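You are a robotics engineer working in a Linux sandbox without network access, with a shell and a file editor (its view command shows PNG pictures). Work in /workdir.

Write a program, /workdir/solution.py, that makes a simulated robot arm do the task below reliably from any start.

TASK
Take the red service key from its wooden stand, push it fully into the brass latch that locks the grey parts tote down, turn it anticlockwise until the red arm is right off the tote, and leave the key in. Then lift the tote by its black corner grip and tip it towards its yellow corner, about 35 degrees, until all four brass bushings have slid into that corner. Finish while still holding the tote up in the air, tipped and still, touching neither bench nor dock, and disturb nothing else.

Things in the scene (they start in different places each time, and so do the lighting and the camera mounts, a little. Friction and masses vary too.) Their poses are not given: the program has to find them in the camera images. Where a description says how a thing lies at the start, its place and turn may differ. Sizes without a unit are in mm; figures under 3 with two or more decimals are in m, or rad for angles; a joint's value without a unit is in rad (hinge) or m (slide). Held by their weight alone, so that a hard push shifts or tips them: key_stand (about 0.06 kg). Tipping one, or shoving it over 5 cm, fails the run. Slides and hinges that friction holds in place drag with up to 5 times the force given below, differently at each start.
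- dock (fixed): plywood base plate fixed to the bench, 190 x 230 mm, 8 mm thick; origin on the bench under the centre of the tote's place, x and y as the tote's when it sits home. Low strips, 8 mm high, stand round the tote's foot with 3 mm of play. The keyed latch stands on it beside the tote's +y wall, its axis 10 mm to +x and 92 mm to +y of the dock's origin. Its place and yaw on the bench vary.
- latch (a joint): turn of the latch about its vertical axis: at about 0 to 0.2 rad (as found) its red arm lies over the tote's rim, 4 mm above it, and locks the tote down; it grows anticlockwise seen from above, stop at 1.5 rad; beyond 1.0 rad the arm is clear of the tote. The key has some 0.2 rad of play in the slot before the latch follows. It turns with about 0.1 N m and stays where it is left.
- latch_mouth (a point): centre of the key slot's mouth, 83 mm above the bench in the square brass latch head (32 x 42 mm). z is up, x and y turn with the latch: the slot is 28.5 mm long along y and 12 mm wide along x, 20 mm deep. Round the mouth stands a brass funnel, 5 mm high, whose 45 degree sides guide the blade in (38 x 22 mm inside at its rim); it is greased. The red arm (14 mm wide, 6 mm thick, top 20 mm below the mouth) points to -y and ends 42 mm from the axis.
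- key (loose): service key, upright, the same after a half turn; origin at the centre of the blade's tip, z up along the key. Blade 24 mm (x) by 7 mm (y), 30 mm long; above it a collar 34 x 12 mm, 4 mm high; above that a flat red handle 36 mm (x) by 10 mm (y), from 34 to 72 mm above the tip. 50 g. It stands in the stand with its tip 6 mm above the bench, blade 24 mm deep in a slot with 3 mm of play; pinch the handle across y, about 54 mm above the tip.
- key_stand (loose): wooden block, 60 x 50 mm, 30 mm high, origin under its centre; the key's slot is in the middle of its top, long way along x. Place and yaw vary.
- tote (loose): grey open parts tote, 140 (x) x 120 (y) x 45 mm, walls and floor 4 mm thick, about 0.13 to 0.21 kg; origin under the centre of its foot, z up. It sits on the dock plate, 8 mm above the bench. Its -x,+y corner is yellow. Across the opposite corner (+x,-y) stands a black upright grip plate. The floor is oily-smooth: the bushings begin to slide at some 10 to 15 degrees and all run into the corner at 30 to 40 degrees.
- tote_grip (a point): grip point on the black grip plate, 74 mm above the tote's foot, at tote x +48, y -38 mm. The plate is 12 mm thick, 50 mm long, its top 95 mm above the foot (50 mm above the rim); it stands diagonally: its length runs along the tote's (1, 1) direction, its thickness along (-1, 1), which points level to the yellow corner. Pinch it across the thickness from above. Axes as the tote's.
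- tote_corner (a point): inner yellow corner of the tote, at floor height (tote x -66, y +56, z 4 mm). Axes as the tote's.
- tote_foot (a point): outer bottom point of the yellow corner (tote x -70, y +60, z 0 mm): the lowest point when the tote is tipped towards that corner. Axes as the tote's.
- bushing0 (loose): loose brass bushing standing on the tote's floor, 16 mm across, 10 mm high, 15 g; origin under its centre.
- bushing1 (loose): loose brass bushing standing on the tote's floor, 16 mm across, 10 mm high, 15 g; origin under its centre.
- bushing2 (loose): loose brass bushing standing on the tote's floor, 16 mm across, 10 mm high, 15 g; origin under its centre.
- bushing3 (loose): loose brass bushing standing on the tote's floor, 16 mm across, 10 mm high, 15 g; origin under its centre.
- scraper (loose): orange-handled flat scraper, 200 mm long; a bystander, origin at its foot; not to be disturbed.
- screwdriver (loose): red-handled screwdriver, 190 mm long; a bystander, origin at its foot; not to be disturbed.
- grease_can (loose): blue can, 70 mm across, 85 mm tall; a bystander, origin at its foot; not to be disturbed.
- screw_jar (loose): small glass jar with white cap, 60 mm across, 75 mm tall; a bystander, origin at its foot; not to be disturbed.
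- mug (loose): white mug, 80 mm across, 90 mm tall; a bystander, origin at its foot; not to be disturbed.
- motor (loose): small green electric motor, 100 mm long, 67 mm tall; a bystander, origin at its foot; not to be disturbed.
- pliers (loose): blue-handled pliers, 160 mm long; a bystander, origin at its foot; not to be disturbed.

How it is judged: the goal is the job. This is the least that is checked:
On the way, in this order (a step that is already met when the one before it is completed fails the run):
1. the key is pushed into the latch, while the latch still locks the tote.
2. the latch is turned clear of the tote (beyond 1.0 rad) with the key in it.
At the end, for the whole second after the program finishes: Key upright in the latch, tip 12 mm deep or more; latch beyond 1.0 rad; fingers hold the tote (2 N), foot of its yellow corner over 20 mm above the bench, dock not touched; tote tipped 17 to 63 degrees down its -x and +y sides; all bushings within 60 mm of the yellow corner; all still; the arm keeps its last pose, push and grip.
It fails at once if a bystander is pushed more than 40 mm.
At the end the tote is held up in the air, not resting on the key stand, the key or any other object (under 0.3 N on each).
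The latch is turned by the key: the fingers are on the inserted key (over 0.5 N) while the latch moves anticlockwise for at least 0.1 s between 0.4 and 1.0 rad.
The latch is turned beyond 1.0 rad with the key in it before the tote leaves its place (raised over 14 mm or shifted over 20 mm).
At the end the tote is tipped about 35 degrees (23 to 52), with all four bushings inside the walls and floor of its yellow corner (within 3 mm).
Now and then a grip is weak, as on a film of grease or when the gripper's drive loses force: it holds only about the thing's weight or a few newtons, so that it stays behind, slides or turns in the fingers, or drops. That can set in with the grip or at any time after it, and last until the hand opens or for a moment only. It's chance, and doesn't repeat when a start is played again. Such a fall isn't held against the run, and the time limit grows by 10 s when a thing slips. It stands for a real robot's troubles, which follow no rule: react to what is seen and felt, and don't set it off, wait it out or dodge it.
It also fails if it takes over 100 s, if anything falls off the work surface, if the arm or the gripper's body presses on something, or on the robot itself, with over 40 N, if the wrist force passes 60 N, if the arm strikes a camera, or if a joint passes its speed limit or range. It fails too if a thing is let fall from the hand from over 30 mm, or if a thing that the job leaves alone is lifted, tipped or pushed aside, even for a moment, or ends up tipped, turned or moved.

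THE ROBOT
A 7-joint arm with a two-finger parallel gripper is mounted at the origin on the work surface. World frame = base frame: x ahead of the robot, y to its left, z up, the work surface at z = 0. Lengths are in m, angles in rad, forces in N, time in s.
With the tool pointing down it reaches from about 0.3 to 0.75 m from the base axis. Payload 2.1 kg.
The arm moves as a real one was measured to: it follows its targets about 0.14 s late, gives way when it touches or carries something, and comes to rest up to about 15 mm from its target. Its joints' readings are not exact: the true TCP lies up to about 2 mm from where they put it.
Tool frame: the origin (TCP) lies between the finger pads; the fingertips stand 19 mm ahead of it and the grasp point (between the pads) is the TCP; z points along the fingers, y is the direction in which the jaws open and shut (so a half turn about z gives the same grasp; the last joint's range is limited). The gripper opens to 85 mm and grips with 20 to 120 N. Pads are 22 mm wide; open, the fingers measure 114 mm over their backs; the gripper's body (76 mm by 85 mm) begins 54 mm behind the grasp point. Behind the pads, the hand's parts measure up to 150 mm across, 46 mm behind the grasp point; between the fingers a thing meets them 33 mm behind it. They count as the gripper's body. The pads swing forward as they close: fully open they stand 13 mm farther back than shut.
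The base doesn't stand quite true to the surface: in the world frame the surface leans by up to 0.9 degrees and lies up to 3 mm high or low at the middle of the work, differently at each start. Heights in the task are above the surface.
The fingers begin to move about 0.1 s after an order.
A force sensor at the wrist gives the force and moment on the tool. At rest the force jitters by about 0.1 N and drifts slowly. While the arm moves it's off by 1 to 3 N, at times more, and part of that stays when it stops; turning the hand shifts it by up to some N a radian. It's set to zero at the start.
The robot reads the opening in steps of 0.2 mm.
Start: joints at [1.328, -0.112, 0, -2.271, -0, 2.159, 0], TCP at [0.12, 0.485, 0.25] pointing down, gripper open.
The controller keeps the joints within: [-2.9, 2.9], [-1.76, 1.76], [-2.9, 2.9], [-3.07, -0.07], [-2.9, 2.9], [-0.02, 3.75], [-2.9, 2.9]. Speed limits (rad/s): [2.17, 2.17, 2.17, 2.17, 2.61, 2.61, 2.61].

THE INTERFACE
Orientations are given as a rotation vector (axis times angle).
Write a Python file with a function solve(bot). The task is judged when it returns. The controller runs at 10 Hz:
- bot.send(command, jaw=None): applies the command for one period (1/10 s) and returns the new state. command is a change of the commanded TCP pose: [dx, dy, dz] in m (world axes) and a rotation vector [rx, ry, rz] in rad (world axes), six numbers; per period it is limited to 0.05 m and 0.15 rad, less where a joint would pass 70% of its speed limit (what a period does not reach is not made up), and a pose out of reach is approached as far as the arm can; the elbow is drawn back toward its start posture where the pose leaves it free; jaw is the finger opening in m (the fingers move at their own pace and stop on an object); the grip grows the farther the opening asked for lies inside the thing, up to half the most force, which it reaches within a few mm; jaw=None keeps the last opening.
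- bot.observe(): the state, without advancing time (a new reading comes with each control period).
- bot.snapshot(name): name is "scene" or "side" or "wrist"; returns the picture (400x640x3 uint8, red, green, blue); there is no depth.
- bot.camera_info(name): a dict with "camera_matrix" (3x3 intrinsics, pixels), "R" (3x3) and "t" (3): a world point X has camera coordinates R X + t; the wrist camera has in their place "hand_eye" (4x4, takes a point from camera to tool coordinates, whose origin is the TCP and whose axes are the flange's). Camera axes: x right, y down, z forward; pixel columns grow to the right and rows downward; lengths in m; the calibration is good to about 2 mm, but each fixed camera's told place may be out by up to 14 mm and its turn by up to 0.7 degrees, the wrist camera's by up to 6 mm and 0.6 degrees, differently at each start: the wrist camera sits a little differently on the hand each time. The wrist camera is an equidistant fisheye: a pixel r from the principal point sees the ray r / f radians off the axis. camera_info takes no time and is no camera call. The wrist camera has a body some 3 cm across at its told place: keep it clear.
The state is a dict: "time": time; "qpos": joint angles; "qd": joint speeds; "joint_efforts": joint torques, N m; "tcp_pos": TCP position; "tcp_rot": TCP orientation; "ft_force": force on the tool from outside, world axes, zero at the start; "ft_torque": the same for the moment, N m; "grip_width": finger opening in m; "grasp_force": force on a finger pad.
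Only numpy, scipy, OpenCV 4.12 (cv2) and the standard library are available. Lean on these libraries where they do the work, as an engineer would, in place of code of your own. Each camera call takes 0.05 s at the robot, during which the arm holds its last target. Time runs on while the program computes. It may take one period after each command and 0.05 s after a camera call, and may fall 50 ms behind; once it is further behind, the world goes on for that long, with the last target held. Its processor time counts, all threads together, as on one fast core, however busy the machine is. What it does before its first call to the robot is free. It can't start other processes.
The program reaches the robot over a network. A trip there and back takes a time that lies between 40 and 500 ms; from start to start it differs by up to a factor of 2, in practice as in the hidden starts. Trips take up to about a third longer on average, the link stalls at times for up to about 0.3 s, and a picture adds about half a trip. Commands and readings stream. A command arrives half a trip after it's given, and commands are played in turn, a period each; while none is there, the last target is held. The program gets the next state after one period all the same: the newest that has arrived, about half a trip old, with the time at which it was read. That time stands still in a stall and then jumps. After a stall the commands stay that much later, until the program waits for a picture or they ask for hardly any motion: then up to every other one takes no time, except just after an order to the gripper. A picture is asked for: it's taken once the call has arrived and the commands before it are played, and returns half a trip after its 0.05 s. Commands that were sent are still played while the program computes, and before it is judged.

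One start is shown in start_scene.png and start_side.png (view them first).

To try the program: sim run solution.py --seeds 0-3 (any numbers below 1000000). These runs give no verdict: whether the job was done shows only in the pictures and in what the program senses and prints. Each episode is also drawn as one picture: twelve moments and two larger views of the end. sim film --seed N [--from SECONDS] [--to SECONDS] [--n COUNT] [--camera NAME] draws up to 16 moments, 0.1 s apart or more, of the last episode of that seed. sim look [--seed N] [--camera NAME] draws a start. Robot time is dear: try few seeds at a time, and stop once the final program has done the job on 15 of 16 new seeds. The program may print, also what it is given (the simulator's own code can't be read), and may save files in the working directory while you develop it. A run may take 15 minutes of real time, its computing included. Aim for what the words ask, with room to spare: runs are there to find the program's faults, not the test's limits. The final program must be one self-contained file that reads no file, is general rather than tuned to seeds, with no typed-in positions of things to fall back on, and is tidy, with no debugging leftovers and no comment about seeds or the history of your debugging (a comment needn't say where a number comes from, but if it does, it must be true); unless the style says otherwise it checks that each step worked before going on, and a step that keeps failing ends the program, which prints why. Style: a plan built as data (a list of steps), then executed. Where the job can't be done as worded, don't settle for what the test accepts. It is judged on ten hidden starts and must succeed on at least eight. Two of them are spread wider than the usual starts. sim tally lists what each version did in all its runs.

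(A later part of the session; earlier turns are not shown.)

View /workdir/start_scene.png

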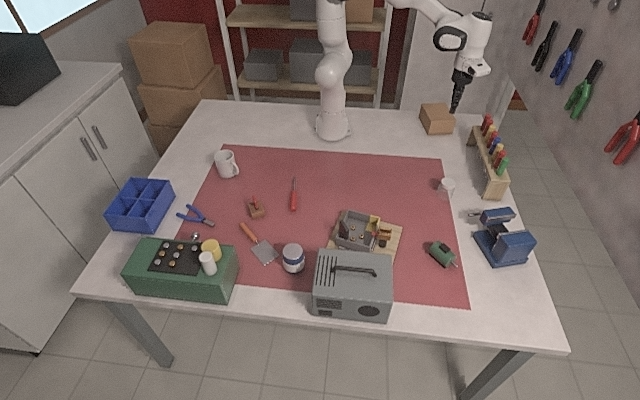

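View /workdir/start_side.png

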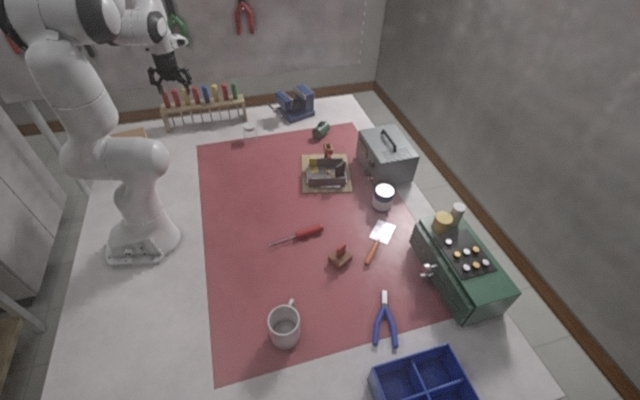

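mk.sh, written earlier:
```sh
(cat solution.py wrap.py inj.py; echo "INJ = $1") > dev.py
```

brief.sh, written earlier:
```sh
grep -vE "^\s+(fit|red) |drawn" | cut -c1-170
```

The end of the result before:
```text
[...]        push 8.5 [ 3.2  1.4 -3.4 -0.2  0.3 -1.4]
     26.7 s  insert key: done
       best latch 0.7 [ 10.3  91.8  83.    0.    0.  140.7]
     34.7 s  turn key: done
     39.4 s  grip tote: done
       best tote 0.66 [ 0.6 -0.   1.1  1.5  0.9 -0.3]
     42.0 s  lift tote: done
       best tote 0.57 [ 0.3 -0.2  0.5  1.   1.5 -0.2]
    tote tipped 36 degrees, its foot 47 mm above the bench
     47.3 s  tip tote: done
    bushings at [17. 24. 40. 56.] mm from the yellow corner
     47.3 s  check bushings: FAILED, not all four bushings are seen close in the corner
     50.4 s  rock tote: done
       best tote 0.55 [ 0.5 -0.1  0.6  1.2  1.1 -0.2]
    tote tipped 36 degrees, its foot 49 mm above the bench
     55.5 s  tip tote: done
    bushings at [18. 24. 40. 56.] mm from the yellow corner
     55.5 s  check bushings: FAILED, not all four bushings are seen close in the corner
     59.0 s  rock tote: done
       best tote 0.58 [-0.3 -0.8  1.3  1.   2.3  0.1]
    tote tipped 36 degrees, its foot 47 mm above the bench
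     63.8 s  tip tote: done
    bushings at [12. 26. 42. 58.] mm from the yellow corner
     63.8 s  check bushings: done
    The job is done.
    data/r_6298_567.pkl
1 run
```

```bash
cd /workdir && cat -n solution.py | sed -n 1,430p
```

```bash
cd /workdir && cat -n solution.py | sed -n 430,900p
```

```bash
cd /workdir && cat wrap.py mk.sh brief.sh shots.py t9.py; ls -t data | head -40; sim tally
```

```text
     1	"""Unlock the parts tote with the service key, then lift it and tip it towards its yellow corner.
     2	
     3	Things are found by matching box models to pictures from the wrist camera, whose mount is
     4	calibrated from the same pictures. PLAN, at the end, lists the steps; each checks its own result.
     5	"""
     6	import itertools
     7	from collections import Counter
     8	from dataclasses import dataclass
     9	from typing import Callable
    10	
    11	import cv2
    12	import numpy as np
    13	from numpy.linalg import inv, norm
    14	from scipy.optimize import least_squares
    15	from scipy.spatial.transform import Rotation
    16	
    17	MM = 1e-3
    18	
    19	
    20	class Failed(Exception):
    21	    """A step did not do what it should."""
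    22	
    23	
    24	def require(condition, complaint):
    25	    if not condition:
    26	        raise Failed(complaint)
    27	
    28	
    29	# ------------------------------------------------------------------ poses (4 x 4 matrices)
    30	
    31	def pose(xyz=(0, 0, 0), rotvec=(0, 0, 0)):
    32	    T = np.eye(4)
    33	    T[:3, :3] = cv2.Rodrigues(np.array(rotvec, float))[0]
    34	    T[:3, 3] = xyz
    35	    return T
    36	
    37	
    38	def at(x, y, z):
    39	    """A shift given in mm."""
    40	    return pose((x * MM, y * MM, z * MM))
    41	
    42	
    43	def turn(axis, angle):
    44	    return pose(rotvec=np.eye(3)["xyz".index(axis)] * angle)
    45	
    46	
    47	def down(yaw):
    48	    """The tool pointing down."""
    49	    return turn("z", yaw) @ turn("x", np.pi)
    50	
    51	
    52	def upright(T):
    53	    """The tool at the same place and heading, pointing down."""
    54	    return pose(T[:3, 3]) @ down(yaw_of(T))
    55	
    56	
    57	def raised(T, height):
    58	    return pose((0, 0, height)) @ T
    59	
    60	
    61	def apply(T, points):
    62	    return points @ T[:3, :3].T + T[:3, 3]
    63	
    64	
    65	def yaw_of(T):
    66	    return np.arctan2(T[1, 0], T[0, 0])
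    67	
    68	
    69	def tilt_of(T):
    70	    return np.arccos(np.clip(T[2, 2], -1, 1))
    71	
    72	
    73	def gap(goal, start):
    74	    """The shift and the rotation vector that take `start` to `goal`, in the axes both are given in."""
    75	    return np.r_[goal[:3, 3] - start[:3, 3], Rotation.from_matrix(goal[:3, :3] @ start[:3, :3].T).as_rotvec()]
    76	
    77	
    78	def moved(T, change):
    79	    """The inverse of `gap`."""
    80	    result = pose(rotvec=change[3:]) @ T
    81	    result[:3, 3] = T[:3, 3] + change[:3]
    82	    return result
    83	
    84	
    85	# ------------------------------------------------------------------ what things look like
    86	
    87	def shade_free(lab):
    88	    """CIELAB divided by brightness, so that shade only shifts the first value, and that not by much."""
    89	    level = lab[..., :1] + 20
    90	    return np.concatenate([18 * np.log(level), 70 * lab[..., 1:] / level], axis=-1)
    91	
    92	
    93	# Typical shade-free colours; "other" has no dependable one.
    94	COLOURS = {"mat": (78, 23, 7), "plywood": (80, 3, 13), "wood": (75, 15, 19), "red": (74, 39, 21),
    95	           "brass": (76, 10, 27), "yellow": (79, -1, 27), "grey": (73, 1, 1), "rim": (78, 1, 1),
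    96	           "black": (65, 7, 3), "pad": (65, 8, 3), "other": (73, 1, 1)}
    97	MATERIAL = {name: i for i, name in enumerate(COLOURS)}
    98	PALETTE = np.float32(list(COLOURS.values()))
    99	# How well a material seen (column) bears out the one expected (row). The dock's plywood may stand in for the mat.
   100	LIKENESS = np.exp(-norm(PALETTE[:, None] - PALETTE, axis=2) ** 2 / 100)
   101	LIKENESS[MATERIAL["mat"], MATERIAL["plywood"]] = 0.6
   102	LIKENESS[:, MATERIAL["other"]] = 0
   103	
   104	
   105	def material_of(lab):
   106	    return np.argmax(shade_free(lab) @ PALETTE.T - np.sum(PALETTE ** 2, axis=1) / 2, axis=-1)
   107	
   108	
   109	class Box:
   110	    """A one-coloured block, given by its extent in mm. If `traced`, its edges are sought in pictures."""
   111	
   112	    def __init__(self, material, x, y, z, frame=np.eye(4), traced=True):
   113	        extent = np.array([x, y, z]) * MM
   114	        self.material = MATERIAL[material]
   115	        self.traced = traced and material != "other"
   116	        self.half = np.ptp(extent, axis=1) / 2
   117	        self.frame = frame @ pose(extent.mean(axis=1))
   118	        points, tangents = [], []
   119	        for axis in range(3):
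   120	            count = int(np.clip(self.half[axis] / (1.5 * MM), 6, 24)) if self.half[axis] > 2.5 * MM else 0
   121	            for a, b, i in itertools.product((-1, 1), (-1, 1), range(count)):
   122	                points.append(np.roll([(2 * i + 1) / count - 1, a, b], axis) * self.half)
   123	                tangents.append(np.eye(3)[axis])
   124	        self.points = apply(self.frame, np.array(points))
   125	        self.tangents = np.array(tangents) @ self.frame[:3, :3].T
   126	
   127	
   128	GRIP = at(48, -38, 74) @ turn("z", np.pi / 4)
   129	TOTE_WALLS = [((-70, 70), (-60, -56)), ((66, 70), (-60, 60)), ((-31, 70), (56, 60)), ((-70, -66), (-60, 21))]
   130	FINGER = [Box("pad", (-10, 11), (0, 1), (-30, 0)), Box("other", (-12, 9), (1, 14), (-37, 0)),
   131	          Box("other", (-12, 12), (0, 14), (-40, -30)), Box("other", (-17, 17), (3, 60), (-70, -40))]
   132	SHAPES = {
   133	    "dock": [Box("plywood", (-95, 95), (-87, 143), (0, 8)), Box("other", (-3, 23), (79, 105), (8, 16)),
   134	             Box("other", (-80, -73), (-47, 47), (8, 16)), Box("other", (73, 80), (-47, 47), (8, 16)),
   135	             Box("other", (-52, 52), (-70, -63), (8, 16)), Box("other", (-52, 52), (63, 70), (8, 16))],
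   136	    "latch": [Box("brass", (-16, 16), (-21, 21), (-26, 0)), Box("brass", (-12, 12), (-20, 20), (0, 5)),
   137	              Box("red", (-7, 7), (-42, -21), (-26, -20))],
   138	    "tote": [Box("grey", (-70, 70), (-60, 60), (0, 3.9), traced=False),
   139	             *(Box("grey", x, y, (0, 44.9), traced=False) for x, y in TOTE_WALLS),
   140	             *(Box("rim", x, y, (44.9, 45)) for x, y in TOTE_WALLS),
   141	             Box("yellow", (-66, -29), (19, 56), (3.9, 4)),
   142	             Box("yellow", (-70, -31), (56, 60), (4, 45)), Box("yellow", (-70, -66), (21, 60), (4, 45)),
   143	             Box("black", (-25, 25), (-6, 6), (-29, 21), GRIP), Box("other", (-25, 25), (-6, 6), (-70, -29), GRIP)],
   144	    "stand": [Box("wood", (-30, 30), (-25, 25), (0, 30))],
   145	    "key": [Box("red", (-17.5, 17.5), (-5, 5), (34, 71)), Box("black", (-17, 17), (-6, 6), (30, 34), traced=False),
   146	            Box("rim", (-12, 12), (-3.5, 3.5), (0, 30), traced=False)],
   147	    "tool": [Box("other", (-10, 40), (-75, 75), (-62, -54))],
   148	    "left": FINGER,
   149	    "right": FINGER,
   150	}
   151	
   152	
   153	def cast(eye, rays, blocks):
   154	    """The material and distance of the first box along each ray; the mat where there is none."""
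   155	    rays = np.float32(rays.T)
   156	    material = np.full(rays.shape[1], MATERIAL["mat"])
   157	    depth = np.full(rays.shape[1], np.inf, np.float32)
   158	    for name, placed in blocks.items():
   159	        for box in SHAPES[name]:
   160	            T = inv(placed @ box.frame)
   161	            slope = 1 / (np.float32(T[:3, :3]) @ rays + np.float32(1e-9))
   162	            middle = -np.float32(apply(T, eye))[:, None] * slope
   163	            spread = np.float32(box.half)[:, None] * np.abs(slope)
   164	            enter, leave = (middle - spread).max(axis=0), (middle + spread).min(axis=0)
   165	            hit = (enter > 0) & (enter < leave) & (enter < depth)
   166	            material[hit], depth[hit] = box.material, enter[hit]
   167	    return material, depth
   168	
   169	
   170	# ------------------------------------------------------------------ seeing
   171	
   172	class Body:
   173	    """A rigid thing, placed in its parent's frame. Fitting shifts and turns it about `pivot`, by
   174	    amounts expected to be about as small as `slack` (three in mm, three in rad; 0 means not at all)."""
   175	
   176	    def __init__(self, parent, base, slack, pivot=np.eye(4)):
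   177	        self.parent, self.base, self.slack, self.pivot = parent, base, slack, pivot
   178	        self.offset, self.local = np.zeros(6), base
   179	
   180	    def shift(self, offset):
   181	        if np.any(offset != self.offset):
   182	            self.offset = offset
   183	            self.local = self.base @ self.pivot @ pose(offset[:3], offset[3:]) @ inv(self.pivot)
   184	
   185	    def guess(self, base):
   186	        """The same thing, placed afresh."""
   187	        return Body(self.parent, base, self.slack, self.pivot)
   188	
   189	
   190	class View:
   191	    """A wrist picture, with the tool's pose and opening at that moment."""
   192	
   193	    def __init__(self, image, tool, opening):
   194	        self.picture = cv2.cvtColor(np.float32(image) / 255, cv2.COLOR_RGB2Lab)
   195	        reach = np.interp(opening / MM, (0, 40, 60, 85), (19, 16.5, 13, 6))
   196	        fingertip = at(0, opening / MM / 2, reach)
   197	        self.frames = {"world": np.eye(4), "tool": tool, "left": tool @ fingertip,
   198	                       "right": tool @ np.diag([1, -1, 1, 1]) @ fingertip}
   199	
   200	    def colours(self, pixels):
   201	        return cv2.remap(self.picture, np.float32(pixels), None, cv2.INTER_LINEAR, borderMode=cv2.BORDER_REPLICATE)
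   202	
   203	    def shows(self, pixels, margin=0):
   204	        return np.all((pixels >= margin) & (pixels < np.array(self.picture.shape[1::-1]) - margin), axis=-1)
   205	
   206	
   207	class Scene:
   208	    """Where things are, kept up to date by matching their outlines to wrist pictures."""
   209	
   210	    def __init__(self, camera):
   211	        self.K = np.array(camera["camera_matrix"], float)
   212	        self.bodies = {"camera": Body("tool", np.array(camera["hand_eye"]), (3, 3, 3, 0.006, 0.006, 0.006)),
   213	                       "bench": Body("world", at(500, 0, 0), (0, 0, 2, 0.009, 0.009, 0))}
   214	
   215	    def pose(self, name, view=None):
   216	        if name not in self.bodies:
   217	            return view.frames[name] if view else np.eye(4)
   218	        body = self.bodies[name]
   219	        return self.pose(body.parent, view) @ body.local
   220	
   221	    def in_camera(self, view, name):
   222	        return inv(self.pose("camera", view)) @ self.pose(name, view)
   223	
   224	    def project(self, view, name, points):
   225	        seen = apply(self.in_camera(view, name), points)
   226	        pixels, _ = cv2.fisheye.projectPoints(seen.reshape(1, -1, 3), np.zeros(3), np.zeros(3), self.K, np.zeros(4))
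   227	        return np.where(seen[..., 2:] > 0, pixels.reshape(*points.shape[:-1], 2), -1e4)
   228	
   229	    def rays(self, pixels):
   230	        flat = cv2.fisheye.undistortPoints(np.float64(pixels).reshape(1, -1, 2), self.K, np.zeros(4))[0]
   231	        rays = np.c_[flat, np.ones(len(flat))]
   232	        return rays / norm(rays, axis=1, keepdims=True)
   233	
   234	    def render(self, view, pixels, without=None):
   235	        """The material and distance that the model predicts at each pixel."""
   236	        names = [name for name in SHAPES if name != without and (name in self.bodies or name in view.frames)]
   237	        return cast(np.zeros(3), self.rays(pixels), {name: self.in_camera(view, name) for name in names})
   238	
   239	    def patches(self, view, mask, height):
   240	        """Where the largest patches of a mask lie on the bench, taking them to be at this height."""
   241	        mask = cv2.morphologyEx(np.uint8(mask), cv2.MORPH_OPEN, np.ones((3, 3)))
   242	        count, _, stats, centres = cv2.connectedComponentsWithStats(mask)
   243	        if count < 2:
   244	            return []
   245	        camera = inv(self.pose("bench")) @ self.pose("camera", view)
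   246	        rays = self.rays(centres[1 + np.argsort(-stats[1:, cv2.CC_STAT_AREA])[:10]]) @ camera[:3, :3].T
   247	        return camera[:3, 3] + rays * (height - camera[2, 3]) / np.minimum(rays[:, 2:], -0.05)
   248	
   249	    def search(self, view, blocks, clues, radius):
   250	        """Roughly where on the bench `blocks` stand: tries every turn at every patch of the colours in `clues`."""
   251	        eye = np.array([0, 0, 2.0])
   252	        grid = np.mgrid[-radius:radius:41j, -radius:radius:41j, 0:1].reshape(3, -1).T
   253	        length = norm(grid - eye, axis=1)
   254	        kinds, depth = cast(eye, (grid - eye) / length[:, None], blocks)
   255	        points = eye + (grid - eye) * np.minimum(depth / length, 1)[:, None]
   256	        groups = [np.flatnonzero(kinds == kind) for kind in set(kinds) - {MATERIAL["other"]}]
   257	        picks = np.concatenate([g[np.linspace(0, len(g) - 1, min(len(g), 30), dtype=int)] for g in groups])
   258	        materials = np.uint8(material_of(view.picture))
   259	
   260	        def best(trials):
   261	            trials = np.array(trials)
   262	            pixels = self.project(view, "bench", points[picks] @ trials[:, :3, :3].mT + trials[:, None, :3, 3])
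   263	            seen = cv2.remap(materials, np.float32(pixels), None, cv2.INTER_NEAREST, borderValue=MATERIAL["other"])
   264	            return trials[LIKENESS[kinds[picks], seen].sum(axis=1).argmax()]
   265	
   266	        trials = []
   267	        spins = np.array([turn("z", yaw) for yaw in np.arange(0, 2 * np.pi, 0.15)])
   268	        for clue in clues:
   269	            anchor = points[kinds == MATERIAL[clue]].mean(axis=0)
   270	            for spot in self.patches(view, materials == MATERIAL[clue], anchor[2]):
   271	                trials.extend(pose(spot) @ spins @ pose(-anchor))
   272	        require(trials, f"nothing {clues[0]} is in sight")
   273	        found = best(trials)
   274	        nudges = np.array([at(x, y, 0) @ turn("z", yaw) for x, y, yaw in
   275	                           itertools.product(range(-8, 9, 4), range(-8, 9, 4), np.linspace(-0.2, 0.2, 7))])
   276	        return best(best(found @ nudges) @ nudges)
   277	
   278	    def outline(self, view, name):
   279	        """Visible points on a body's edges, with their pixels, image normals and expected colour steps."""
   280	        boxes = [box for box in SHAPES[name] if box.traced]
   281	        points = np.vstack([box.points for box in boxes])
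   282	        own = np.concatenate([[box.material] * len(box.points) for box in boxes])
   283	        pixels = self.project(view, name, points)
   284	        along = self.project(view, name, points + np.vstack([box.tangents for box in boxes]) * MM) - pixels
   285	        normals = along[:, ::-1] * (1, -1) / (norm(along, axis=1, keepdims=True) + 1e-9)
   286	        material, depth = self.render(view, np.vstack([pixels - 0.7 * normals, pixels + 0.7 * normals, pixels]))
   287	        before, after, _ = material.reshape(3, -1)
   288	        in_front = depth.reshape(3, -1)[2] > norm(apply(self.in_camera(view, name), points), axis=1) - 0.05 * MM
   289	        beside = np.where(before == own, after, before)
   290	        keep = (view.shows(pixels, 4) & in_front & ((before == own) != (after == own))
   291	                & (beside != MATERIAL["other"]) & (beside != MATERIAL["pad"]))
   292	        return points[keep], pixels[keep], normals[keep], PALETTE[after[keep]] - PALETTE[before[keep]]
   293	
   294	    def edges(self, view, name, reach):
   295	        """Seek the expected colour steps up to `reach` pixels from the outline. Returns the number sought
   296	        and, for each one found, a row that gives the miss in pixels from the body's pose in the camera."""
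   297	        points, pixels, normals, steps = self.outline(view, name)
   298	        if not len(points):
   299	            return 0, np.zeros((0, 16))
   300	        shifts = np.arange(-reach - 2, reach + 2.25, 0.5)
   301	        along = normals[:, ::-1] * (1, -1)
   302	        lines = pixels[:, None] + shifts[:, None] * normals[:, None]
   303	        colours = np.mean([view.colours(lines + side * along[:, None]) for side in (-1.5, 0, 1.5)], axis=0)
   304	        signal = np.einsum("nsc,nc->ns", shade_free(colours), steps) / np.sum(steps ** 2, axis=1, keepdims=True)
   305	        rise = np.gradient(cv2.GaussianBlur(signal, (5, 1), 1.2), axis=1)
   306	        peak = 4 + np.argmax((rise * (1 - 0.3 * (shifts / reach) ** 2))[:, 4:-4], axis=1)
   307	        each = np.arange(len(points))
   308	        found = signal[each, peak + 4] - signal[each, peak - 4] > 0.3
   309	        # Shade-free colours pull an edge towards its dark side; the plain ones show just where it is.
   310	        sharpness = norm(np.gradient(colours, axis=1), axis=2)
   311	        peak = np.argmax(sharpness * np.exp(-(shifts - shifts[peak, None]) ** 2 / 6), axis=1)
   312	        planes = np.cross(self.rays(lines[each, peak]), self.rays(lines[each, peak] + along))
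   313	        distance = norm(apply(self.in_camera(view, name), points), axis=1)
   314	        planes *= (self.K[0, 0] / distance / norm(planes, axis=1))[:, None]
   315	        rows = np.einsum("ni,nj->nij", np.c_[planes, 0 * each], np.c_[points, 0 * each + 1])
   316	        return len(points), rows.reshape(-1, 16)[found]
   317	
   318	    def fit(self, views, free, seen=None, reaches=(10, 5, 3)):
   319	        """Adjust the `free` bodies until the outlines of those `seen` (by default the same) lie on
   320	        the pictures. Returns, for each body seen, the share of its outline that is then in place."""
   321	        seen = seen or free
   322	        bodies = [self.bodies[name] for name in free]
   323	        slack = np.ravel([body.slack for body in bodies] * np.array([MM, MM, MM, 1, 1, 1]))
   324	        loose = slack > 0
   325	        pairs = list(itertools.product(views, seen))
   326	
   327	        def misses():
   328	            return [rows @ self.in_camera(*pair).ravel() for pair, (_, rows) in zip(pairs, matches)]
   329	
   330	        def residuals(x):
   331	            offsets = np.zeros(len(slack))
   332	            offsets[loose] = x * slack[loose]
   333	            for body, offset in zip(bodies, offsets.reshape(-1, 6)):
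   334	                body.shift(offset)
   335	            miss = np.concatenate(misses()) / (reach / 4)
   336	            return np.r_[0.5 * np.sign(miss) * np.sqrt(np.log1p(miss ** 2)), x]
   337	
   338	        x = np.concatenate([body.offset for body in bodies])[loose] / slack[loose]
   339	        for reach in reaches:
   340	            matches = [self.edges(*pair, reach) for pair in pairs]
   341	            x = least_squares(residuals, x, max_nfev=6, x_scale="jac").x
   342	            residuals(x)
   343	        hits = np.reshape([np.sum(np.abs(miss) < 1.5) for miss in misses()], (len(views), -1)).sum(axis=0)
   344	        sought = np.reshape([count for count, _ in matches], (len(views), -1)).sum(axis=0)
   345	        return dict(zip(seen, hits / np.maximum(sought, 8)))
   346	
   347	    def fit_best(self, view, name, guesses, seen=None, reaches=(8, 4, 3)):
   348	        """Fit one body from several first guesses and keep the best result. Returns its mean share."""
   349	        results = []
   350	        for body in guesses:
   351	            self.bodies[name] = body
   352	            results.append((np.mean(list(self.fit([view], [name], seen, reaches).values())), body))
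   353	        share, self.bodies[name] = max(results, key=lambda result: result[0])
   354	        return share
   355	
   356	    def looks_red(self, view, name):
   357	        """The share of the top of a body's red box that is clearly redder than what would be there without it."""
   358	        box = next(box for box in SHAPES[name] if box.material == MATERIAL["red"])
   359	        points = apply(box.frame, np.mgrid[-0.85:0.85:6j, -0.85:0.85:6j, -0.85:0.85:6j].reshape(3, -1).T * box.half)
   360	        top = points[np.argsort(apply(self.pose(name, view), points)[:, 2])[-36:]]
   361	        pixels = self.project(view, name, top)
   362	        behind = PALETTE[self.render(view, pixels, without=name)[0]]
   363	        to_red, to_seen = PALETTE[box.material] - behind, shade_free(view.colours(pixels[None]))[0] - behind
   364	        red = np.vecdot(to_seen, to_red) > 0.35 * np.vecdot(to_red, to_red)
   365	        in_sight = view.shows(pixels) & (self.render(view, pixels)[0] == box.material)
   366	        return np.sum(red & in_sight) / max(in_sight.sum(), 10)
   367	
   368	    def bushings(self, view):
   369	        """Where in the tote (x, y) the bright rings of the bushings' tops are."""
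   370	        grid = np.mgrid[-72:73, -62:63, 14:15][..., 0].transpose(1, 2, 0) * MM
   371	        plan = shade_free(view.colours(self.project(view, "tote", grid)))
   372	        radius = np.hypot(*np.mgrid[-6:7, -6:7])
   373	        ring = np.float32(np.clip(radius - 3.7, 0, 1))
   374	        score = cv2.matchTemplate(plan[..., 0] + 0.3 * plan[..., 2], ring, cv2.TM_CCOEFF_NORMED)
   375	        score *= cv2.filter2D(plan[..., 2], -1, ring / ring.sum())[6:-6, 6:-6] > 14
   376	        places, found = grid[6:-6, 6:-6, :2], []
   377	        while score.max() > 0.5 and len(found) < 4:
   378	            found.append(places[np.unravel_index(score.argmax(), score.shape)])
   379	            score[norm(places - found[-1], axis=2) < 14 * MM] = 0
   380	        return np.reshape(found, (-1, 2))
   381	
   382	
   383	# ------------------------------------------------------------------ moving
   384	
   385	PERIOD = 0.1
   386	SIDEWAYS = np.array([1, 1, 0, 1, 1, 1])
   387	
   388	
   389	class Arm:
   390	    """Smooth moves to a goal, with the command offset from it to make up for joint friction and sag."""
   391	
   392	    def __init__(self, bot):
   393	        self.bot = bot
   394	        self.state = bot.observe()
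   395	        self.command = self.goal = self.pose
   396	        self.delays = []
   397	
   398	    @property
   399	    def pose(self):
   400	        return pose(self.state["tcp_pos"], self.state["tcp_rot"])
   401	
   402	    @property
   403	    def lag(self):
   404	        """Periods until a command shows in the readings, judged by how long pictures take."""
   405	        return int(np.ceil(np.median(self.delays or [0.6]) / PERIOD))
   406	
   407	    def send(self, command, jaw=None):
   408	        self.state = self.bot.send(gap(command, self.command), jaw)
   409	        self.command = command
   410	
   411	    def move(self, goal, speed=0.35, spin=1.0, jaw=None, keep_offset=False, steer=False, until=None):
   412	        """Go straight to `goal`, or `until` something happens. A vertical move can `steer` on the way."""
   413	        start = self.goal
   414	        change, offset = gap(goal, start), gap(self.command, start)
   415	        periods = max(norm(change[:3]) / speed, norm(change[3:]) / spin) / PERIOD
   416	        pace = np.convolve(np.ones(int(periods) + 1), np.ones(int(np.clip(periods / 2, 3, 6))))
   417	        for share in np.cumsum(pace) / pace.sum():
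   418	            if until and until():
   419	                break
   420	            self.goal = moved(start, share * change)
   421	            if steer:
   422	                offset += 0.6 / self.lag * SIDEWAYS * gap(self.goal, self.pose)
   423	            self.send(moved(self.goal, offset * (1 if keep_offset or steer else 1 - share)), jaw)
   424	
   425	    def rest(self, periods=0, jaw=None):
   426	        """Hold the command until the readings show the tool standing still."""
   427	        for count in range(self.lag + periods + 10):
   428	            before, then = self.pose, self.state["time"]
   429	            self.send(self.command, jaw)
   430	            motion, elapsed = gap(self.pose, before), self.state["time"] - then
```

```text
   430	            motion, elapsed = gap(self.pose, before), self.state["time"] - then
   431	            if count >= self.lag + periods and norm(motion[:3]) < 0.01 * elapsed and norm(motion[3:]) < 0.05 * elapsed:
   432	                break
   433	
   434	    def settle(self, within, angle=0.04):
   435	        """Offset the command until the arm stands on its goal. Returns the distance that is left."""
   436	        self.rest()
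   437	        if norm(gap(self.goal, self.pose)[:3]) > 25 * MM:
   438	            # Too far for friction: the controller has cut commands short, so start from where the arm is.
   439	            goal, self.goal, self.command = self.goal, self.pose, self.pose
   440	            self.move(goal, speed=0.1, spin=0.3)
   441	            self.rest()
   442	        for _ in range(4):
   443	            error = gap(self.goal, self.pose)
   444	            if norm(error[:3]) < within and norm(error[3:]) < angle:
   445	                break
   446	            self.send(moved(self.command, 0.9 * error))
   447	            self.rest(1)
   448	        return norm(gap(self.goal, self.pose)[:3])
   449	
   450	    def feel(self):
   451	        """A function that gives the upward force gained from now on."""
   452	        zero = self.state["ft_force"][2]
   453	        return lambda: self.state["ft_force"][2] - zero
   454	
   455	    def set_jaw(self, opening):
   456	        self.rest(int(abs(opening - self.state["grip_width"]) / (15 * MM)), opening)
   457	
   458	    def look(self):
   459	        before = self.state["time"]
   460	        image = self.bot.snapshot("wrist")
   461	        self.state = self.bot.observe()
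   462	        self.delays.append(np.clip(self.state["time"] - before, 0.3, 1.0))
   463	        return View(image, self.pose, self.state["grip_width"])
   464	
   465	    def look_from(self, goal, jaw=None):
   466	        self.move(goal, jaw=jaw)
   467	        self.rest()
   468	        return self.look()
   469	
   470	
   471	# ------------------------------------------------------------------ the steps
   472	
   473	OPEN, AJAR = 85 * MM, 42 * MM
   474	TRAVEL_HEIGHT = 195 * MM
   475	SURVEY_POSES = [at(x, y, 400) @ down(0) for x, y in ((550, 0), (450, -60), (620, 60))]
   476	ON_BENCH = (20, 20, 0, 0, 0, 0.3)
   477	
   478	LATCH_MOUTH = at(10, 92, 83)
   479	LATCH_PLAY, LATCH_OPEN, LATCH_CLEAR = 0.24, 1.43, 1.15
   480	
   481	KEY_SEATS = {"stand": at(0, 0, 6), "latch": at(0, 0, -20) @ turn("z", -np.pi / 2)}
   482	KEY_SEATED = (2, 2, 1, 0.08, 0.05, 0.15)
   483	KEY_PINCH = at(0, 0, 57) @ down(0)
   484	KEY_THICKNESS, KEY_WIDTH = 10 * MM, 36 * MM
   485	# A key that lies flat is pinched by its edges with the hand leaning 45 degrees. Leaning the
   486	# hand 45 degrees the other way then stands the key upright.
   487	KEY_LYING = at(-45, 0, 5.5) @ turn("z", -np.pi / 2) @ turn("x", -np.pi / 2)
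   488	KEY_EDGE_PINCH = inv(KEY_LYING) @ at(12, 0, 21) @ down(0) @ turn("y", -np.pi / 4)
   489	
   490	TOTE_HOME = at(0, 0, 8)
   491	TOTE_PINCH = GRIP @ down(0)
   492	GRIP_THICKNESS = 12 * MM
   493	TOTE_FEET = np.array([(x, y, 0) for x in (-70, 70) for y in (-60, 60)]) * MM
   494	YELLOW_CORNER = np.array([-66, 56]) * MM
   495	TIP_ANGLE = np.radians(36)
   496	FOOT_HEIGHT = 48 * MM
   497	
   498	
   499	class Job:
   500	    """The steps of the job, and what they know about the scene."""
   501	
   502	    def __init__(self, bot):
   503	        self.scene = Scene(bot.camera_info("wrist"))
   504	        self.bodies = self.scene.bodies
   505	        self.arm = Arm(bot)
   506	        self.survey_poses = itertools.cycle(SURVEY_POSES)
   507	        self.view = None
   508	        self.held_width = None
   509	        self.gripped = None
   510	        self.tote_taken_at = None
   511	        self.bushings = None
   512	        self.rocks = 0
   513	
   514	    def latch_angle(self):
   515	        return yaw_of(self.bodies["latch"].local)
   516	
   517	    def lost(self):
   518	        return abs(self.arm.state["grip_width"] - self.held_width) > 5 * MM
   519	
   520	    def weak(self):
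   521	        return self.lost() or self.arm.state["grasp_force"] < 15
   522	
   523	    def rise(self, **options):
   524	        climb = TRAVEL_HEIGHT - self.arm.goal[2, 3]
   525	        if climb > 0:
   526	            self.arm.move(raised(self.arm.goal, climb), speed=0.2, **options)
   527	
   528	    def let_go(self):
   529	        arm = self.arm
   530	        arm.set_jaw(max(AJAR, arm.state["grip_width"] + 20 * MM))
   531	        self.rise(keep_offset=True)
   532	        if tilt_of(arm.goal @ down(0)) > 0.2:
   533	            # Slowly, since a leaning hand may have the wrist near its singular pose.
   534	            arm.move(upright(arm.goal), spin=0.45)
   535	            arm.settle(10 * MM, 0.1)
   536	
   537	    def approach(self, target, opening):
   538	        """Bring the open fingers down onto `target` from above."""
   539	        arm = self.arm
   540	        arm.move(raised(target, 50 * MM), spin=0.9, jaw=opening)
   541	        arm.settle(10 * MM, 0.1)
   542	        force = arm.feel()
   543	        arm.move(target, speed=0.06, steer=True, until=lambda: force() > 6)
   544	        require(force() < 6, "the fingers met something on the way down")
   545	        require(arm.settle(2 * MM) < 4 * MM, "the arm does not get to its target")
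   546	
   547	    def close_on(self, target, width):
   548	        """Close the fingers on a thing that was to be gripped at `target`. Returns that pose in the tool's frame."""
   549	        self.arm.set_jaw(0)
   550	        self.held_width = width
   551	        require(not self.weak(), "the grip is empty or weak")
   552	        # Closing centres the thing between the pads and squares it to them, but no more than that.
   553	        return moved(np.eye(4), gap(inv(self.arm.pose) @ target, np.eye(4)) * (1, 0, 1, 0, 1, 0))
   554	
   555	    # -- finding things
   556	
   557	    def survey(self):
   558	        scene = self.scene
   559	        view = self.view = self.arm.look_from(next(self.survey_poses))
   560	        dock = scene.search(view, {"dock": np.eye(4), "tote": TOTE_HOME, "latch": LATCH_MOUTH},
   561	                            ("yellow", "brass", "plywood"), 150 * MM)
   562	        stand = scene.search(view, {"stand": np.eye(4), "key": KEY_SEATS["stand"]}, ("wood", "red"), 40 * MM)
   563	        self.bodies.update(dock=Body("bench", dock, ON_BENCH), stand=Body("bench", stand, ON_BENCH),
   564	                           latch=Body("dock", LATCH_MOUTH @ turn("z", 0.1), (1, 1, 0, 0, 0, 0.07)),
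   565	                           tote=Body("dock", TOTE_HOME, (2, 2, 0, 0, 0, 0.02)),
   566	                           key=Body("stand", KEY_SEATS["stand"], (1.5, 1.5, 0, 0.01, 0.01, 0.06)))
   567	        shares = scene.fit([view], ["dock", "camera"], ["dock", "left", "right"], (16, 8, 4))
   568	        require(shares["dock"] > 0.5, "the dock is not to be seen")
   569	        guesses = [Body("bench", stand @ turn("z", yaw), ON_BENCH) for yaw in np.arange(6) * np.pi / 6]
   570	        share = scene.fit_best(view, "stand", guesses, ["stand", "key"], (12, 8, 4, 3))
   571	        require(share > 0.55, "the key stand is not to be seen")
   572	
   573	    def key_pinch(self):
   574	        """Of the two tool poses that pinch the upright key, the one that suits the wrist's range."""
   575	        key = self.scene.pose("key")
   576	        return key @ turn("z", 0 if np.cos(yaw_of(key) + 0.7) > 0 else np.pi) @ KEY_PINCH
   577	
   578	    def look_at_key(self):
   579	        return self.arm.look_from(self.key_pinch() @ at(20, 0, -90), OPEN)
   580	
   581	    def look_at_dock(self):
   582	        return self.arm.look_from(self.scene.pose("dock") @ at(55, 45, 195) @ down(0.4), OPEN)
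   583	
   584	    def measure(self):
   585	        scene = self.scene
   586	        views = [self.view, self.arm.look_from(scene.pose("dock") @ at(10, 50, 195) @ down(-1.3)), self.look_at_key()]
   587	        things = ["dock", "latch", "tote", "stand", "key"]
   588	        shares = scene.fit(views, things + ["camera", "bench"], things + ["left", "right"], (14, 7, 3))
   589	        require(shares["dock"] > 0.6 and shares["latch"] > 0.3, "the close look does not confirm the latch")
   590	        require(shares["stand"] > 0.6 and shares["key"] > 0.4, "the close look does not confirm the key")
   591	
   592	    def key_stands_in(self, seat, view):
   593	        self.bodies["key"] = Body(seat, KEY_SEATS[seat], KEY_SEATED)
   594	        shares = self.scene.fit([view], ["key", seat] if seat == "stand" else ["key"])
   595	        return shares["key"] > 0.25 and self.scene.looks_red(view, "key") > 0.4
   596	
   597	    def confirm_key_in(self, seat):
   598	        self.bodies["key"] = Body(seat, KEY_SEATS[seat], KEY_SEATED)
   599	        return self.key_stands_in(seat, self.look_at_key())
   600	
   601	    def find_key(self):
   602	        """Look for the key in the stand or latch under the hand, then all over the way between them."""
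   603	        arm, scene = self.arm, self.scene
   604	        self.let_go()
   605	        for seat in KEY_SEATS:
   606	            if norm(gap(scene.pose(seat), arm.goal)[:2]) < 80 * MM and self.confirm_key_in(seat):
   607	                return
   608	        x, y = (scene.pose("stand")[:2, 3] + scene.pose("latch")[:2, 3]) / 2 / MM
   609	        view = self.view = arm.look_from(at(x + 30, y, 310) @ down(0), OPEN)
   610	        for seat in KEY_SEATS:
   611	            if self.key_stands_in(seat, view) and self.confirm_key_in(seat):
   612	                return
   613	        spot = scene.search(view, {"key": KEY_LYING}, ("red",), 55 * MM)
   614	        self.bodies["key"] = Body("bench", spot @ KEY_LYING, (10, 6, 10, 0.05, 0.3, 0.05), KEY_PINCH)
   615	        share = scene.fit([view], ["key"])["key"]
   616	        require(share > 0.4 and scene.looks_red(view, "key") > 0.5, "the key is not to be seen")
   617	
   618	    # -- the key
   619	
   620	    def grip_key(self):
   621	        target = self.key_pinch()
   622	        self.approach(target, AJAR)
   623	        held = self.close_on(target, KEY_THICKNESS) @ inv(KEY_PINCH)
   624	        self.bodies["key"] = Body("tool", held, (3, 0, 5, 0, 0.01, 0), KEY_PINCH)
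   625	
   626	    def take_key(self):
   627	        arm = self.arm
   628	        self.grip_key()
   629	        seated = arm.goal
   630	        arm.move(raised(seated, 40 * MM), speed=0.08, keep_offset=True, until=self.weak)
   631	        self.rise(until=self.weak)
   632	        if self.weak():
   633	            arm.rest()
   634	        if self.weak():
   635	            force = arm.feel()
   636	            arm.move(seated, speed=0.05, steer=True, until=lambda: self.lost() or force() > 5)
   637	            raise Failed("the grip on the key gave way")
   638	
   639	    def pick_up_key(self):
   640	        arm, scene = self.arm, self.scene
   641	        flat = scene.pose("key") @ inv(KEY_LYING)
   642	        in_tote = (inv(scene.pose("tote")) @ flat)[:2, 3]
   643	        require(np.any(np.abs(in_tote) > (70 * MM, 60 * MM)), "the key lies in the tote, where the hand has no room")
   644	        bearing = np.arctan2(flat[1, 3], flat[0, 3])
   645	        require(np.cos(yaw_of(flat) - bearing) > np.cos(2.8), "the key points where the wrist cannot turn")
   646	        scene.fit([self.view, arm.look_from(flat @ at(35, 0, 150) @ down(0))], ["key"])
   647	        require(tilt_of(scene.pose("key") @ inv(KEY_LYING)) < 0.3, "the key does not lie flat")
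   648	
   649	        # The key is so thin that the height is taken from the fingertips touching the surface.
   650	        target = scene.pose("key") @ KEY_EDGE_PINCH
   651	        self.approach(raised(target, 12 * MM), KEY_WIDTH + 20 * MM)
   652	        force = arm.feel()
   653	        arm.move(raised(target, -10 * MM), speed=0.04, keep_offset=True, until=lambda: force() > 4)
   654	        arm.rest()
   655	        held = self.close_on(raised(target, gap(arm.pose, target)[2]), KEY_WIDTH) @ inv(KEY_EDGE_PINCH)
   656	        self.bodies["key"] = Body("tool", held, (0, 0, 6, 0, 0, 0))
   657	
   658	        self.rise(until=self.lost)
   659	        # Unwinding the wrist a little here keeps it from taking the short way round, past its stop.
   660	        arm.move(pose(arm.goal[:3, 3]) @ down(np.clip(yaw_of(arm.goal), -2, 2)), spin=0.6, until=self.lost)
   661	        arm.move(upright(self.over_slot(70 * MM)), until=self.lost)
   662	        arm.move(self.over_slot(70 * MM), spin=0.3, until=self.lost)
   663	        require(not self.lost(), "the key fell again")
   664	
   665	    def over_slot(self, height):
   666	        """The tool pose that holds the key this far above the bottom of the latch's slot."""
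   667	        return raised(self.scene.pose("latch") @ KEY_SEATS["latch"], height) @ inv(self.bodies["key"].local)
   668	
   669	    def measure_slide(self, slides):
   670	        """See how far the key has slid out of the fingers, starting from these guesses (mm)."""
   671	        key = self.bodies["key"]
   672	        self.scene.fit_best(self.arm.look(), "key", [key.guess(key.local @ at(0, 0, -slide)) for slide in slides])
   673	
   674	    def carry_key(self):
   675	        self.rise(until=self.lost)
   676	        self.arm.move(self.over_slot(70 * MM), spin=0.9, until=self.lost)
   677	        self.arm.settle(10 * MM, 0.1)
   678	        require(not self.lost(), "the key fell")
   679	        self.measure_slide((0, 8, 16, 24))
   680	
   681	    def push_key_home(self, force):
   682	        arm = self.arm
   683	        for overtravel in (17 * MM, 25 * MM):
   684	            below = gap(self.over_slot(-overtravel), arm.goal)[2]
   685	            arm.move(raised(arm.goal, below), speed=0.03, keep_offset=True, until=lambda: force() > 8 or self.lost())
   686	            arm.rest()
   687	            if force() > 4 or self.weak():
   688	                break
   689	        require(not self.lost(), "the key slipped out of the fingers")
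   690	        if gap(arm.pose, self.over_slot(0))[2] < -6 * MM:
   691	            self.measure_slide((0, -7, -14))
   692	        require(abs(gap(arm.pose, self.over_slot(0))[2]) < 7 * MM, "the key has not stopped on the bottom of the slot")
   693	
   694	    def insert_key(self):
   695	        arm = self.arm
   696	        arm.move(self.over_slot(65 * MM), keep_offset=True)
   697	        force = arm.feel()
   698	        arm.move(self.over_slot(30 * MM), speed=0.04, steer=True, until=lambda: force() > 6 or self.lost())
   699	        if norm(gap(arm.goal, arm.pose)[:2]) > 3 * MM and not self.lost():
   700	            arm.settle(2.5 * MM)
   701	        self.push_key_home(force)
   702	
   703	    def release_key(self):
   704	        arm = self.arm
   705	        arm.move(raised(arm.goal, gap(arm.pose, arm.goal)[2] - 3 * MM), keep_offset=True)
   706	        self.let_go()
   707	        require(self.confirm_key_in("latch"), "the key is not standing in the latch")
   708	
   709	    def regrip_key(self):
   710	        self.grip_key()
   711	        self.push_key_home(self.arm.feel())
   712	
   713	    def turn_key(self):
   714	        arm = self.arm
   715	        axis = self.scene.pose("dock") @ pose(self.bodies["latch"].local[:3, 3])
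   716	        start = inv(axis) @ raised(arm.pose, -2 * MM)
   717	        end = LATCH_OPEN + LATCH_PLAY - np.pi / 2
   718	        angle = (end - yaw_of(start) + 0.5) % np.pi - 0.5
   719	        arm.move(axis @ turn("z", angle) @ start, spin=0.7, until=self.lost)
   720	        arm.rest()
   721	        # Turning back within the play frees the blade, so that the key stays upright when let go.
   722	        turned = yaw_of(inv(axis) @ arm.pose @ inv(start))
   723	        arm.move(axis @ turn("z", turned - 0.8 * LATCH_PLAY) @ start)
   724	        self.let_go()
   725	        self.check_latch()
   726	
   727	    def check_latch(self):
   728	        scene = self.scene
   729	        view = self.look_at_dock()
   730	        self.bodies["key"] = Body("latch", KEY_SEATS["latch"], KEY_SEATED)
   731	        mouth = pose(self.bodies["latch"].local[:3, 3])
   732	        guesses = [Body("dock", mouth @ turn("z", a), (0.5, 0.5, 0, 0, 0, 0.2)) for a in np.linspace(0.1, 1.4, 5)]
   733	        scene.fit_best(view, "latch", guesses)
   734	        scene.fit([view], ["tote"])
   735	        require(self.key_stands_in("latch", view), "the key is not standing in the latch")
   736	        require(self.latch_angle() > LATCH_CLEAR and scene.looks_red(view, "latch") > 0.3,
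   737	                "the red arm is not clear of the tote")
   738	
   739	    # -- the tote
   740	
   741	    def put_tote_down(self):
   742	        """Bring the tote back to where it was taken, if the fingers still have it, and see where it stands."""
   743	        arm, scene = self.arm, self.scene
   744	        arm.rest()
   745	        if self.bodies["tote"].parent == "tool" and arm.state["grip_width"] > 6 * MM:
   746	            place = self.tote_taken_at
   747	            arm.move(raised(place, min(gap(arm.goal, place)[2], 50 * MM)), speed=0.1, spin=0.5, keep_offset=True)
   748	            arm.rest()
   749	            force = arm.feel()
   750	            arm.move(place, speed=0.04, steer=True, until=lambda: force() > 8)
   751	        self.let_go()
   752	        view = self.look_at_dock()
   753	        found = scene.pose("bench") @ scene.search(view, {"tote": TOTE_HOME}, ("yellow", "rim", "grey"), 85 * MM)
   754	        guesses = [Body("dock", spot @ TOTE_HOME, (8, 8, 3, 0.05, 0.05, 0.1))
   755	                   for spot in (np.eye(4), inv(scene.pose("dock")) @ found)]
   756	        require(scene.fit_best(view, "tote", guesses, reaches=(14, 8, 4, 3)) > 0.4, "the tote is not to be seen standing")
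   757	
   758	    def grip_tote(self):
   759	        self.tote_taken_at = self.scene.pose("tote") @ TOTE_PINCH
   760	        self.approach(self.tote_taken_at, AJAR)
   761	        self.gripped = self.close_on(self.tote_taken_at, GRIP_THICKNESS) @ inv(TOTE_PINCH)
   762	        self.bodies["tote"] = Body("tool", self.gripped, (3, 1, 6, 0.04, 0.1, 0.02), TOTE_PINCH)
   763	
   764	    def watch_tote(self):
   765	        """Check that the tote still sits in the fingers as it was gripped, and has not slid or sagged."""
   766	        require(not self.weak(), "the grip on the tote gave way")
   767	        self.view = self.arm.look()
   768	        guesses = [self.bodies["tote"].guess(at(0, 0, slide) @ turn("x", -sag) @ self.gripped)
   769	                   for slide, sag in ((0, 0), (9, 0), (18, 0), (27, 0), (0, 0.1), (12, 0.1))]
   770	        share = self.scene.fit_best(self.view, "tote", guesses, reaches=(4, 3, 3))
   771	        slip = gap(self.bodies["tote"].local @ TOTE_PINCH, self.gripped @ TOTE_PINCH)
   772	        require(share > 0.25 and norm(slip[:3]) < 7 * MM and norm(slip[3:]) < 0.1, "the tote slid in the fingers")
   773	        require(not self.weak(), "the grip on the tote gave way")
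   774	
   775	    def lift_tote(self):
   776	        arm = self.arm
   777	        force = arm.feel()
   778	        arm.move(raised(arm.goal, 50 * MM), speed=0.06, keep_offset=True, until=lambda: self.weak() or force() < -9)
   779	        arm.rest()
   780	        require(force() > -9, "the tote is caught on something")
   781	        self.watch_tote()
   782	
   783	    def tip_to(self, angle, swing=0.0, spin=0.3):
   784	        """Tip the tote over its own place, drawn back from the latch; `swing` turns the downhill side."""
   785	        tipped = turn("z", swing + np.pi / 4) @ turn("x", -angle) @ turn("z", -swing - np.pi / 4)
   786	        height = FOOT_HEIGHT - apply(tipped, TOTE_FEET)[:, 2].min()
   787	        tote = self.scene.pose("dock") @ at(0, -11, height / MM) @ tipped
   788	        self.arm.move(tote @ inv(self.bodies["tote"].local), 0.1, spin, keep_offset=True, until=self.weak)
   789	        require(not self.weak(), "the grip on the tote gave way")
   790	
   791	    def rock_tote(self):
   792	        """Tip along the wall on which the bushings are queueing, so that they push each other into the corner."""
   793	        along_x, along_y = np.abs(self.bushings - YELLOW_CORNER).max(axis=0, initial=0)
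   794	        self.tip_to(TIP_ANGLE, (1.1 + 0.3 * self.rocks) * (1 if along_x >= along_y else -1), spin=0.4)
   795	        self.arm.rest()
   796	        self.rocks += 1
   797	
   798	    def tip_tote(self):
   799	        self.tip_to(TIP_ANGLE)
   800	        self.arm.settle(6 * MM, 0.03)
   801	        self.watch_tote()
   802	        tote = inv(self.scene.pose("bench")) @ self.scene.pose("tote", self.view)
   803	        tilt, foot = tilt_of(tote), apply(tote, TOTE_FEET)[:, 2].min()
   804	        require(abs(tilt - TIP_ANGLE) < np.radians(7) and foot > 30 * MM, "the tote does not hang as it should")
   805	        print(f"tote tipped {np.degrees(tilt):.0f} degrees, its foot {foot / MM:.0f} mm above the bench")
   806	
   807	    def check_bushings(self):
   808	        self.bushings = self.scene.bushings(self.view)
   809	        distances = norm(self.bushings - YELLOW_CORNER, axis=1)
   810	        print("bushings at", np.sort(distances / MM).round(), "mm from the yellow corner")
   811	        # Bushings can wedge each other into a loose chain, which is worth two tries at packing closer.
   812	        limit = 47 * MM if self.rocks < 2 else 58 * MM
   813	        require(np.sum(distances < limit) == 4, "not all four bushings are seen close in the corner")
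   814	
   815	
   816	# ------------------------------------------------------------------ the plan
   817	
   818	def always(job):
   819	    return True
   820	
   821	
   822	def after_failure(job):
   823	    """Such a step is only ever reached from one that has failed."""
   824	    return False
   825	
   826	
   827	def key_in(place):
   828	    return lambda job: job.bodies["key"].parent == place
   829	
   830	
   831	def key_badly_held(job):
   832	    """Not fit for turning: held weakly, by its edges, or only by the top of its handle."""
   833	    key = job.bodies["key"]
   834	    return key.parent == "tool" and (job.weak() or job.held_width == KEY_WIDTH
   835	                                     or (key.local @ KEY_PINCH)[2, 3] > 12 * MM)
   836	
   837	
   838	@dataclass
   839	class Step:
   840	    name: str
   841	    action: Callable
   842	    when: Callable
   843	    fall_back_to: str
   844	    tries: int = 4
   845	
   846	
   847	PLAN = [
   848	    Step("survey", Job.survey, always, "survey"),
   849	    Step("measure", Job.measure, always, "survey"),
   850	    Step("find key", Job.find_key, after_failure, "find key"),
   851	    Step("take key from stand", Job.take_key, key_in("stand"), "find key"),
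   852	    Step("pick up fallen key", Job.pick_up_key, key_in("bench"), "find key"),
   853	    Step("carry key", Job.carry_key, key_in("tool"), "find key"),
   854	    Step("insert key", Job.insert_key, key_in("tool"), "carry key"),
   855	    Step("release key", Job.release_key, key_badly_held, "find key"),
   856	    Step("regrip key in latch", Job.regrip_key, key_in("latch"), "find key"),
   857	    Step("turn key", Job.turn_key, always, "find key"),
   858	    Step("put tote down", Job.put_tote_down, after_failure, "put tote down"),
   859	    Step("grip tote", Job.grip_tote, always, "put tote down"),
   860	    Step("lift tote", Job.lift_tote, always, "put tote down"),
   861	    Step("rock tote", Job.rock_tote, after_failure, "put tote down"),
   862	    Step("tip tote", Job.tip_tote, always, "put tote down"),
   863	    Step("check bushings", Job.check_bushings, always, "rock tote", tries=3),
   864	]
   865	LAST_RETRY_TIME = 86
   866	
   867	
   868	def solve(bot):
   869	    job = Job(bot)
   870	    names = [step.name for step in PLAN]
   871	    failures = Counter()
   872	    index = 0
   873	    while index is not None:
   874	        step = PLAN[index]
   875	        try:
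   876	            step.action(job)
   877	        except Failed as why:
   878	            print(f"{job.arm.state['time']:5.1f} s  {step.name}: FAILED, {why}")
   879	            failures[step.name] += 1
   880	            if failures[step.name] == step.tries or job.arm.state["time"] > LAST_RETRY_TIME:
   881	                print(f"Giving up at '{step.name}' with no tries or no time left: {why}.")
   882	                return
   883	            index = names.index(step.fall_back_to)
   884	        else:
   885	            print(f"{job.arm.state['time']:5.1f} s  {step.name}: done")
   886	            index = next((i for i in range(index + 1, len(PLAN)) if PLAN[i].when(job)), None)
   887	    print("The job is done.")
```

```text


_solve = solve
QUIET = []
_best = Scene.fit_best
def _traced_best(self, view, name, *a, **k):
    QUIET.append(1); r = _best(self, view, name, *a, **k); QUIET.pop()
    L = self.bodies[name].local
    if self.bodies[name].parent == 'tool': L = L @ self.bodies[name].pivot
    print('   best', name, round(r, 2), (gap(L, np.eye(4)) * (1e3,1e3,1e3,100,100,100)).round(1)); return r
Scene.fit_best = _traced_best
_push = Job.push_key_home
def _traced_push(self, force):
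    try: _push(self, force)
    finally: print('   push', round(force(), 1), (gap(self.arm.pose, self.over_slot(0)) * (1e3,1e3,1e3,100,100,100)).round(1))
Job.push_key_home = _traced_push
_fit = Scene.fit
def _traced_fit(self, views, free, seen=None, reaches=(10, 5, 3)):
    r = _fit(self, views, free, seen, reaches)
    if not QUIET:
        print('   fit', {k: round(float(v), 2) for k, v in r.items()}, ' '.join(n + str((self.bodies[n].offset * (1e3,1e3,1e3,100,100,100)).round(1)) for n in free))
    return r
Scene.fit = _traced_fit
_red = Scene.looks_red
def _traced_red(self, view, name):
    r = _red(self, view, name); print('   red', name, round(r, 2), 'latch %.2f' % yaw_of(self.bodies['latch'].local)); return r
Scene.looks_red = _traced_red
_ins = Job.insert_key
def solve(bot):
    import pickle, traceback
    np.set_printoptions(precision=4, suppress=True, linewidth=200)
    class Tap:
        def __init__(s): s.log=[]; s.shots=[]
        def send(s,c,jaw=None):
            c, jaw = inject(s, c, jaw)
            st=bot.send(c,jaw); s.log.append((np.array(c),jaw,st)); return st
        def observe(s): return bot.observe()
        def camera_info(s,n): return bot.camera_info(n)
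        def snapshot(s,n):
            im=bot.snapshot(n); s.shots.append((n,im,bot.observe())); return im
    t=Tap(); info={n:bot.camera_info(n) for n in ("scene","side","wrist")}
    first = bot.observe()
    try: _solve(t)
    except BaseException: print(traceback.format_exc()[-600:])
    import os; name='data/r_%04d_%d.pkl'%(int(abs(info['scene']['t'].sum())*1e6)%10000,len(t.log))
    pickle.dump((info,t.log,t.shots,first),open(name,'wb')); print(name)
def inject(tap, c, jaw): return c, jaw
(cat solution.py wrap.py inj.py; echo "INJ = $1") > dev.py
grep -vE "^\s+(fit|red) |drawn" | cut -c1-170
import pickle,cv2,numpy as np,sys
info,log,shots=pickle.load(open(sys.argv[1],'rb'))[:3]
idx=[int(a) for a in sys.argv[2:]] or range(len(shots))
I=[cv2.putText(shots[i][1][...,::-1].copy(),'%d t=%.1f'%(i,shots[i][2]['time']),(5,20),0,.6,(255,255,255),2) for i in idx]
while len(I)%3:I.append(I[0]*0)
cv2.imwrite('m.png',np.vstack([np.hstack(I[i:i+3]) for i in range(0,len(I),3)]))
from off import *
O=[]
for f in sorted(glob.glob('data/r_*')):
    job,V,shots=load(f);sc=job.scene;B=sc.bodies
    for v,(n,im,s) in list(zip(V,shots))[::-1]:
        if s['grasp_force']>20 and 0.0105<s['grip_width']<0.014 and tilt_of(v.frames['tool']@down(0))>0.3:
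            B['tote']=Body('tool',inv(TOTE_PINCH),(3, 1, 6, 0.04, 0.1, 0.02), TOTE_PINCH)
            a=sc.fit([v],['tote'],reaches=(4,3,3))['tote'];b=sc.bushings(v)
            print(f,round(a,2),np.sort(norm(b-YELLOW_CORNER,axis=1))*1e3)
            o=im[...,::-1].copy()
            for q in sc.project(v,'tote',np.c_[b,[.014]*len(b)]):cv2.circle(o,tuple(q.round().astype(int)),2,(255,0,0),-1)
            O.append(cv2.putText(o[30:300,270:590].copy(),f[7:-4],(5,15),0,.5,(255,255,255),1));break
grid(O,6)
r_6298_567.pkl
r_4511_886.pkl
r_6630_625.pkl
r_6298_631.pkl
r_5791_722.pkl
r_4511_936.pkl
r_1407_621.pkl
r_4341_422.pkl
r_1363_424.pkl
r_6020_434.pkl
r_7545_477.pkl
r_5175_478.pkl
r_2859_482.pkl
r_0516_430.pkl
r_9768_492.pkl
r_6541_523.pkl
r_9768_816.pkl
r_0879_549.pkl
r_0879_588.pkl
r_8360_546.pkl
r_5749_412.pkl
r_7105_514.pkl
r_0094_432.pkl
r_6541_411.pkl
r_3947_411.pkl
r_5749_781.pkl
r_7105_737.pkl
r_5324_427.pkl
r_8360_402.pkl
sv_0516.pkl
sv_0879.pkl
sv_9768.pkl
sv_6541.pkl
sv_3947.pkl
sv_0094.pkl
sv_5324.pkl
sv_8360.pkl
sv_5749.pkl
s4a.pkl
p1.pkl
versions 1-8: 26 runs
version 9, dev.py: 1 runs, on seeds 8; peak wrist force 8 N, highest fall 89 mm, largest shift of a thing to be left alone 15 mm
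version 10, dev.py: 1 runs, on seeds 9; peak wrist force 15 N, highest fall 0 mm, largest shift of a thing to be left alone 1 mm
version 11, dev.py: 1 runs, on seeds 9; peak wrist force 16 N, highest fall 36 mm, largest shift of a thing to be left alone 1 mm
version 12, dev.py: 1 runs, on seeds 8; peak wrist force 10 N, highest fall 89 mm, largest shift of a thing to be left alone 20 mm
version 13, dev.py: 2 runs, on seeds 7-8; peak wrist force 14 N, highest fall 1 mm, largest shift of a thing to be left alone 2 mm
version 14, dev.py: 8 runs, on seeds 10-17; peak wrist force 16 N, highest fall 1 mm, largest shift of a thing to be left alone 2 mm
version 15, dev.py: 1 runs, on seeds 18; peak wrist force 18 N, highest fall 83 mm, largest shift of a thing to be left alone 1 mm
version 16, dev.py: 1 runs, on seeds 19; peak wrist force 12 N, highest fall 1 mm, largest shift of a thing to be left alone 1 mm
version 17, dev.py: 1 runs, on seeds 20; peak wrist force 17 N, highest fall 22 mm, largest shift of a thing to be left alone 1 mm
version 18, dev.py: 1 runs, on seeds 21; peak wrist force 16 N, highest fall 18 mm, largest shift of a thing to be left alone 2 mm
version 19, dev.py: 1 runs, on seeds 18; peak wrist force 11 N, highest fall 84 mm, largest shift of a thing to be left alone 1 mm
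version 20, dev.py: 1 runs, on seeds 20; peak wrist force 14 N, highest fall 3 mm, largest shift of a thing to be left alone 1 mm
The program as it stands hasn't run.
```

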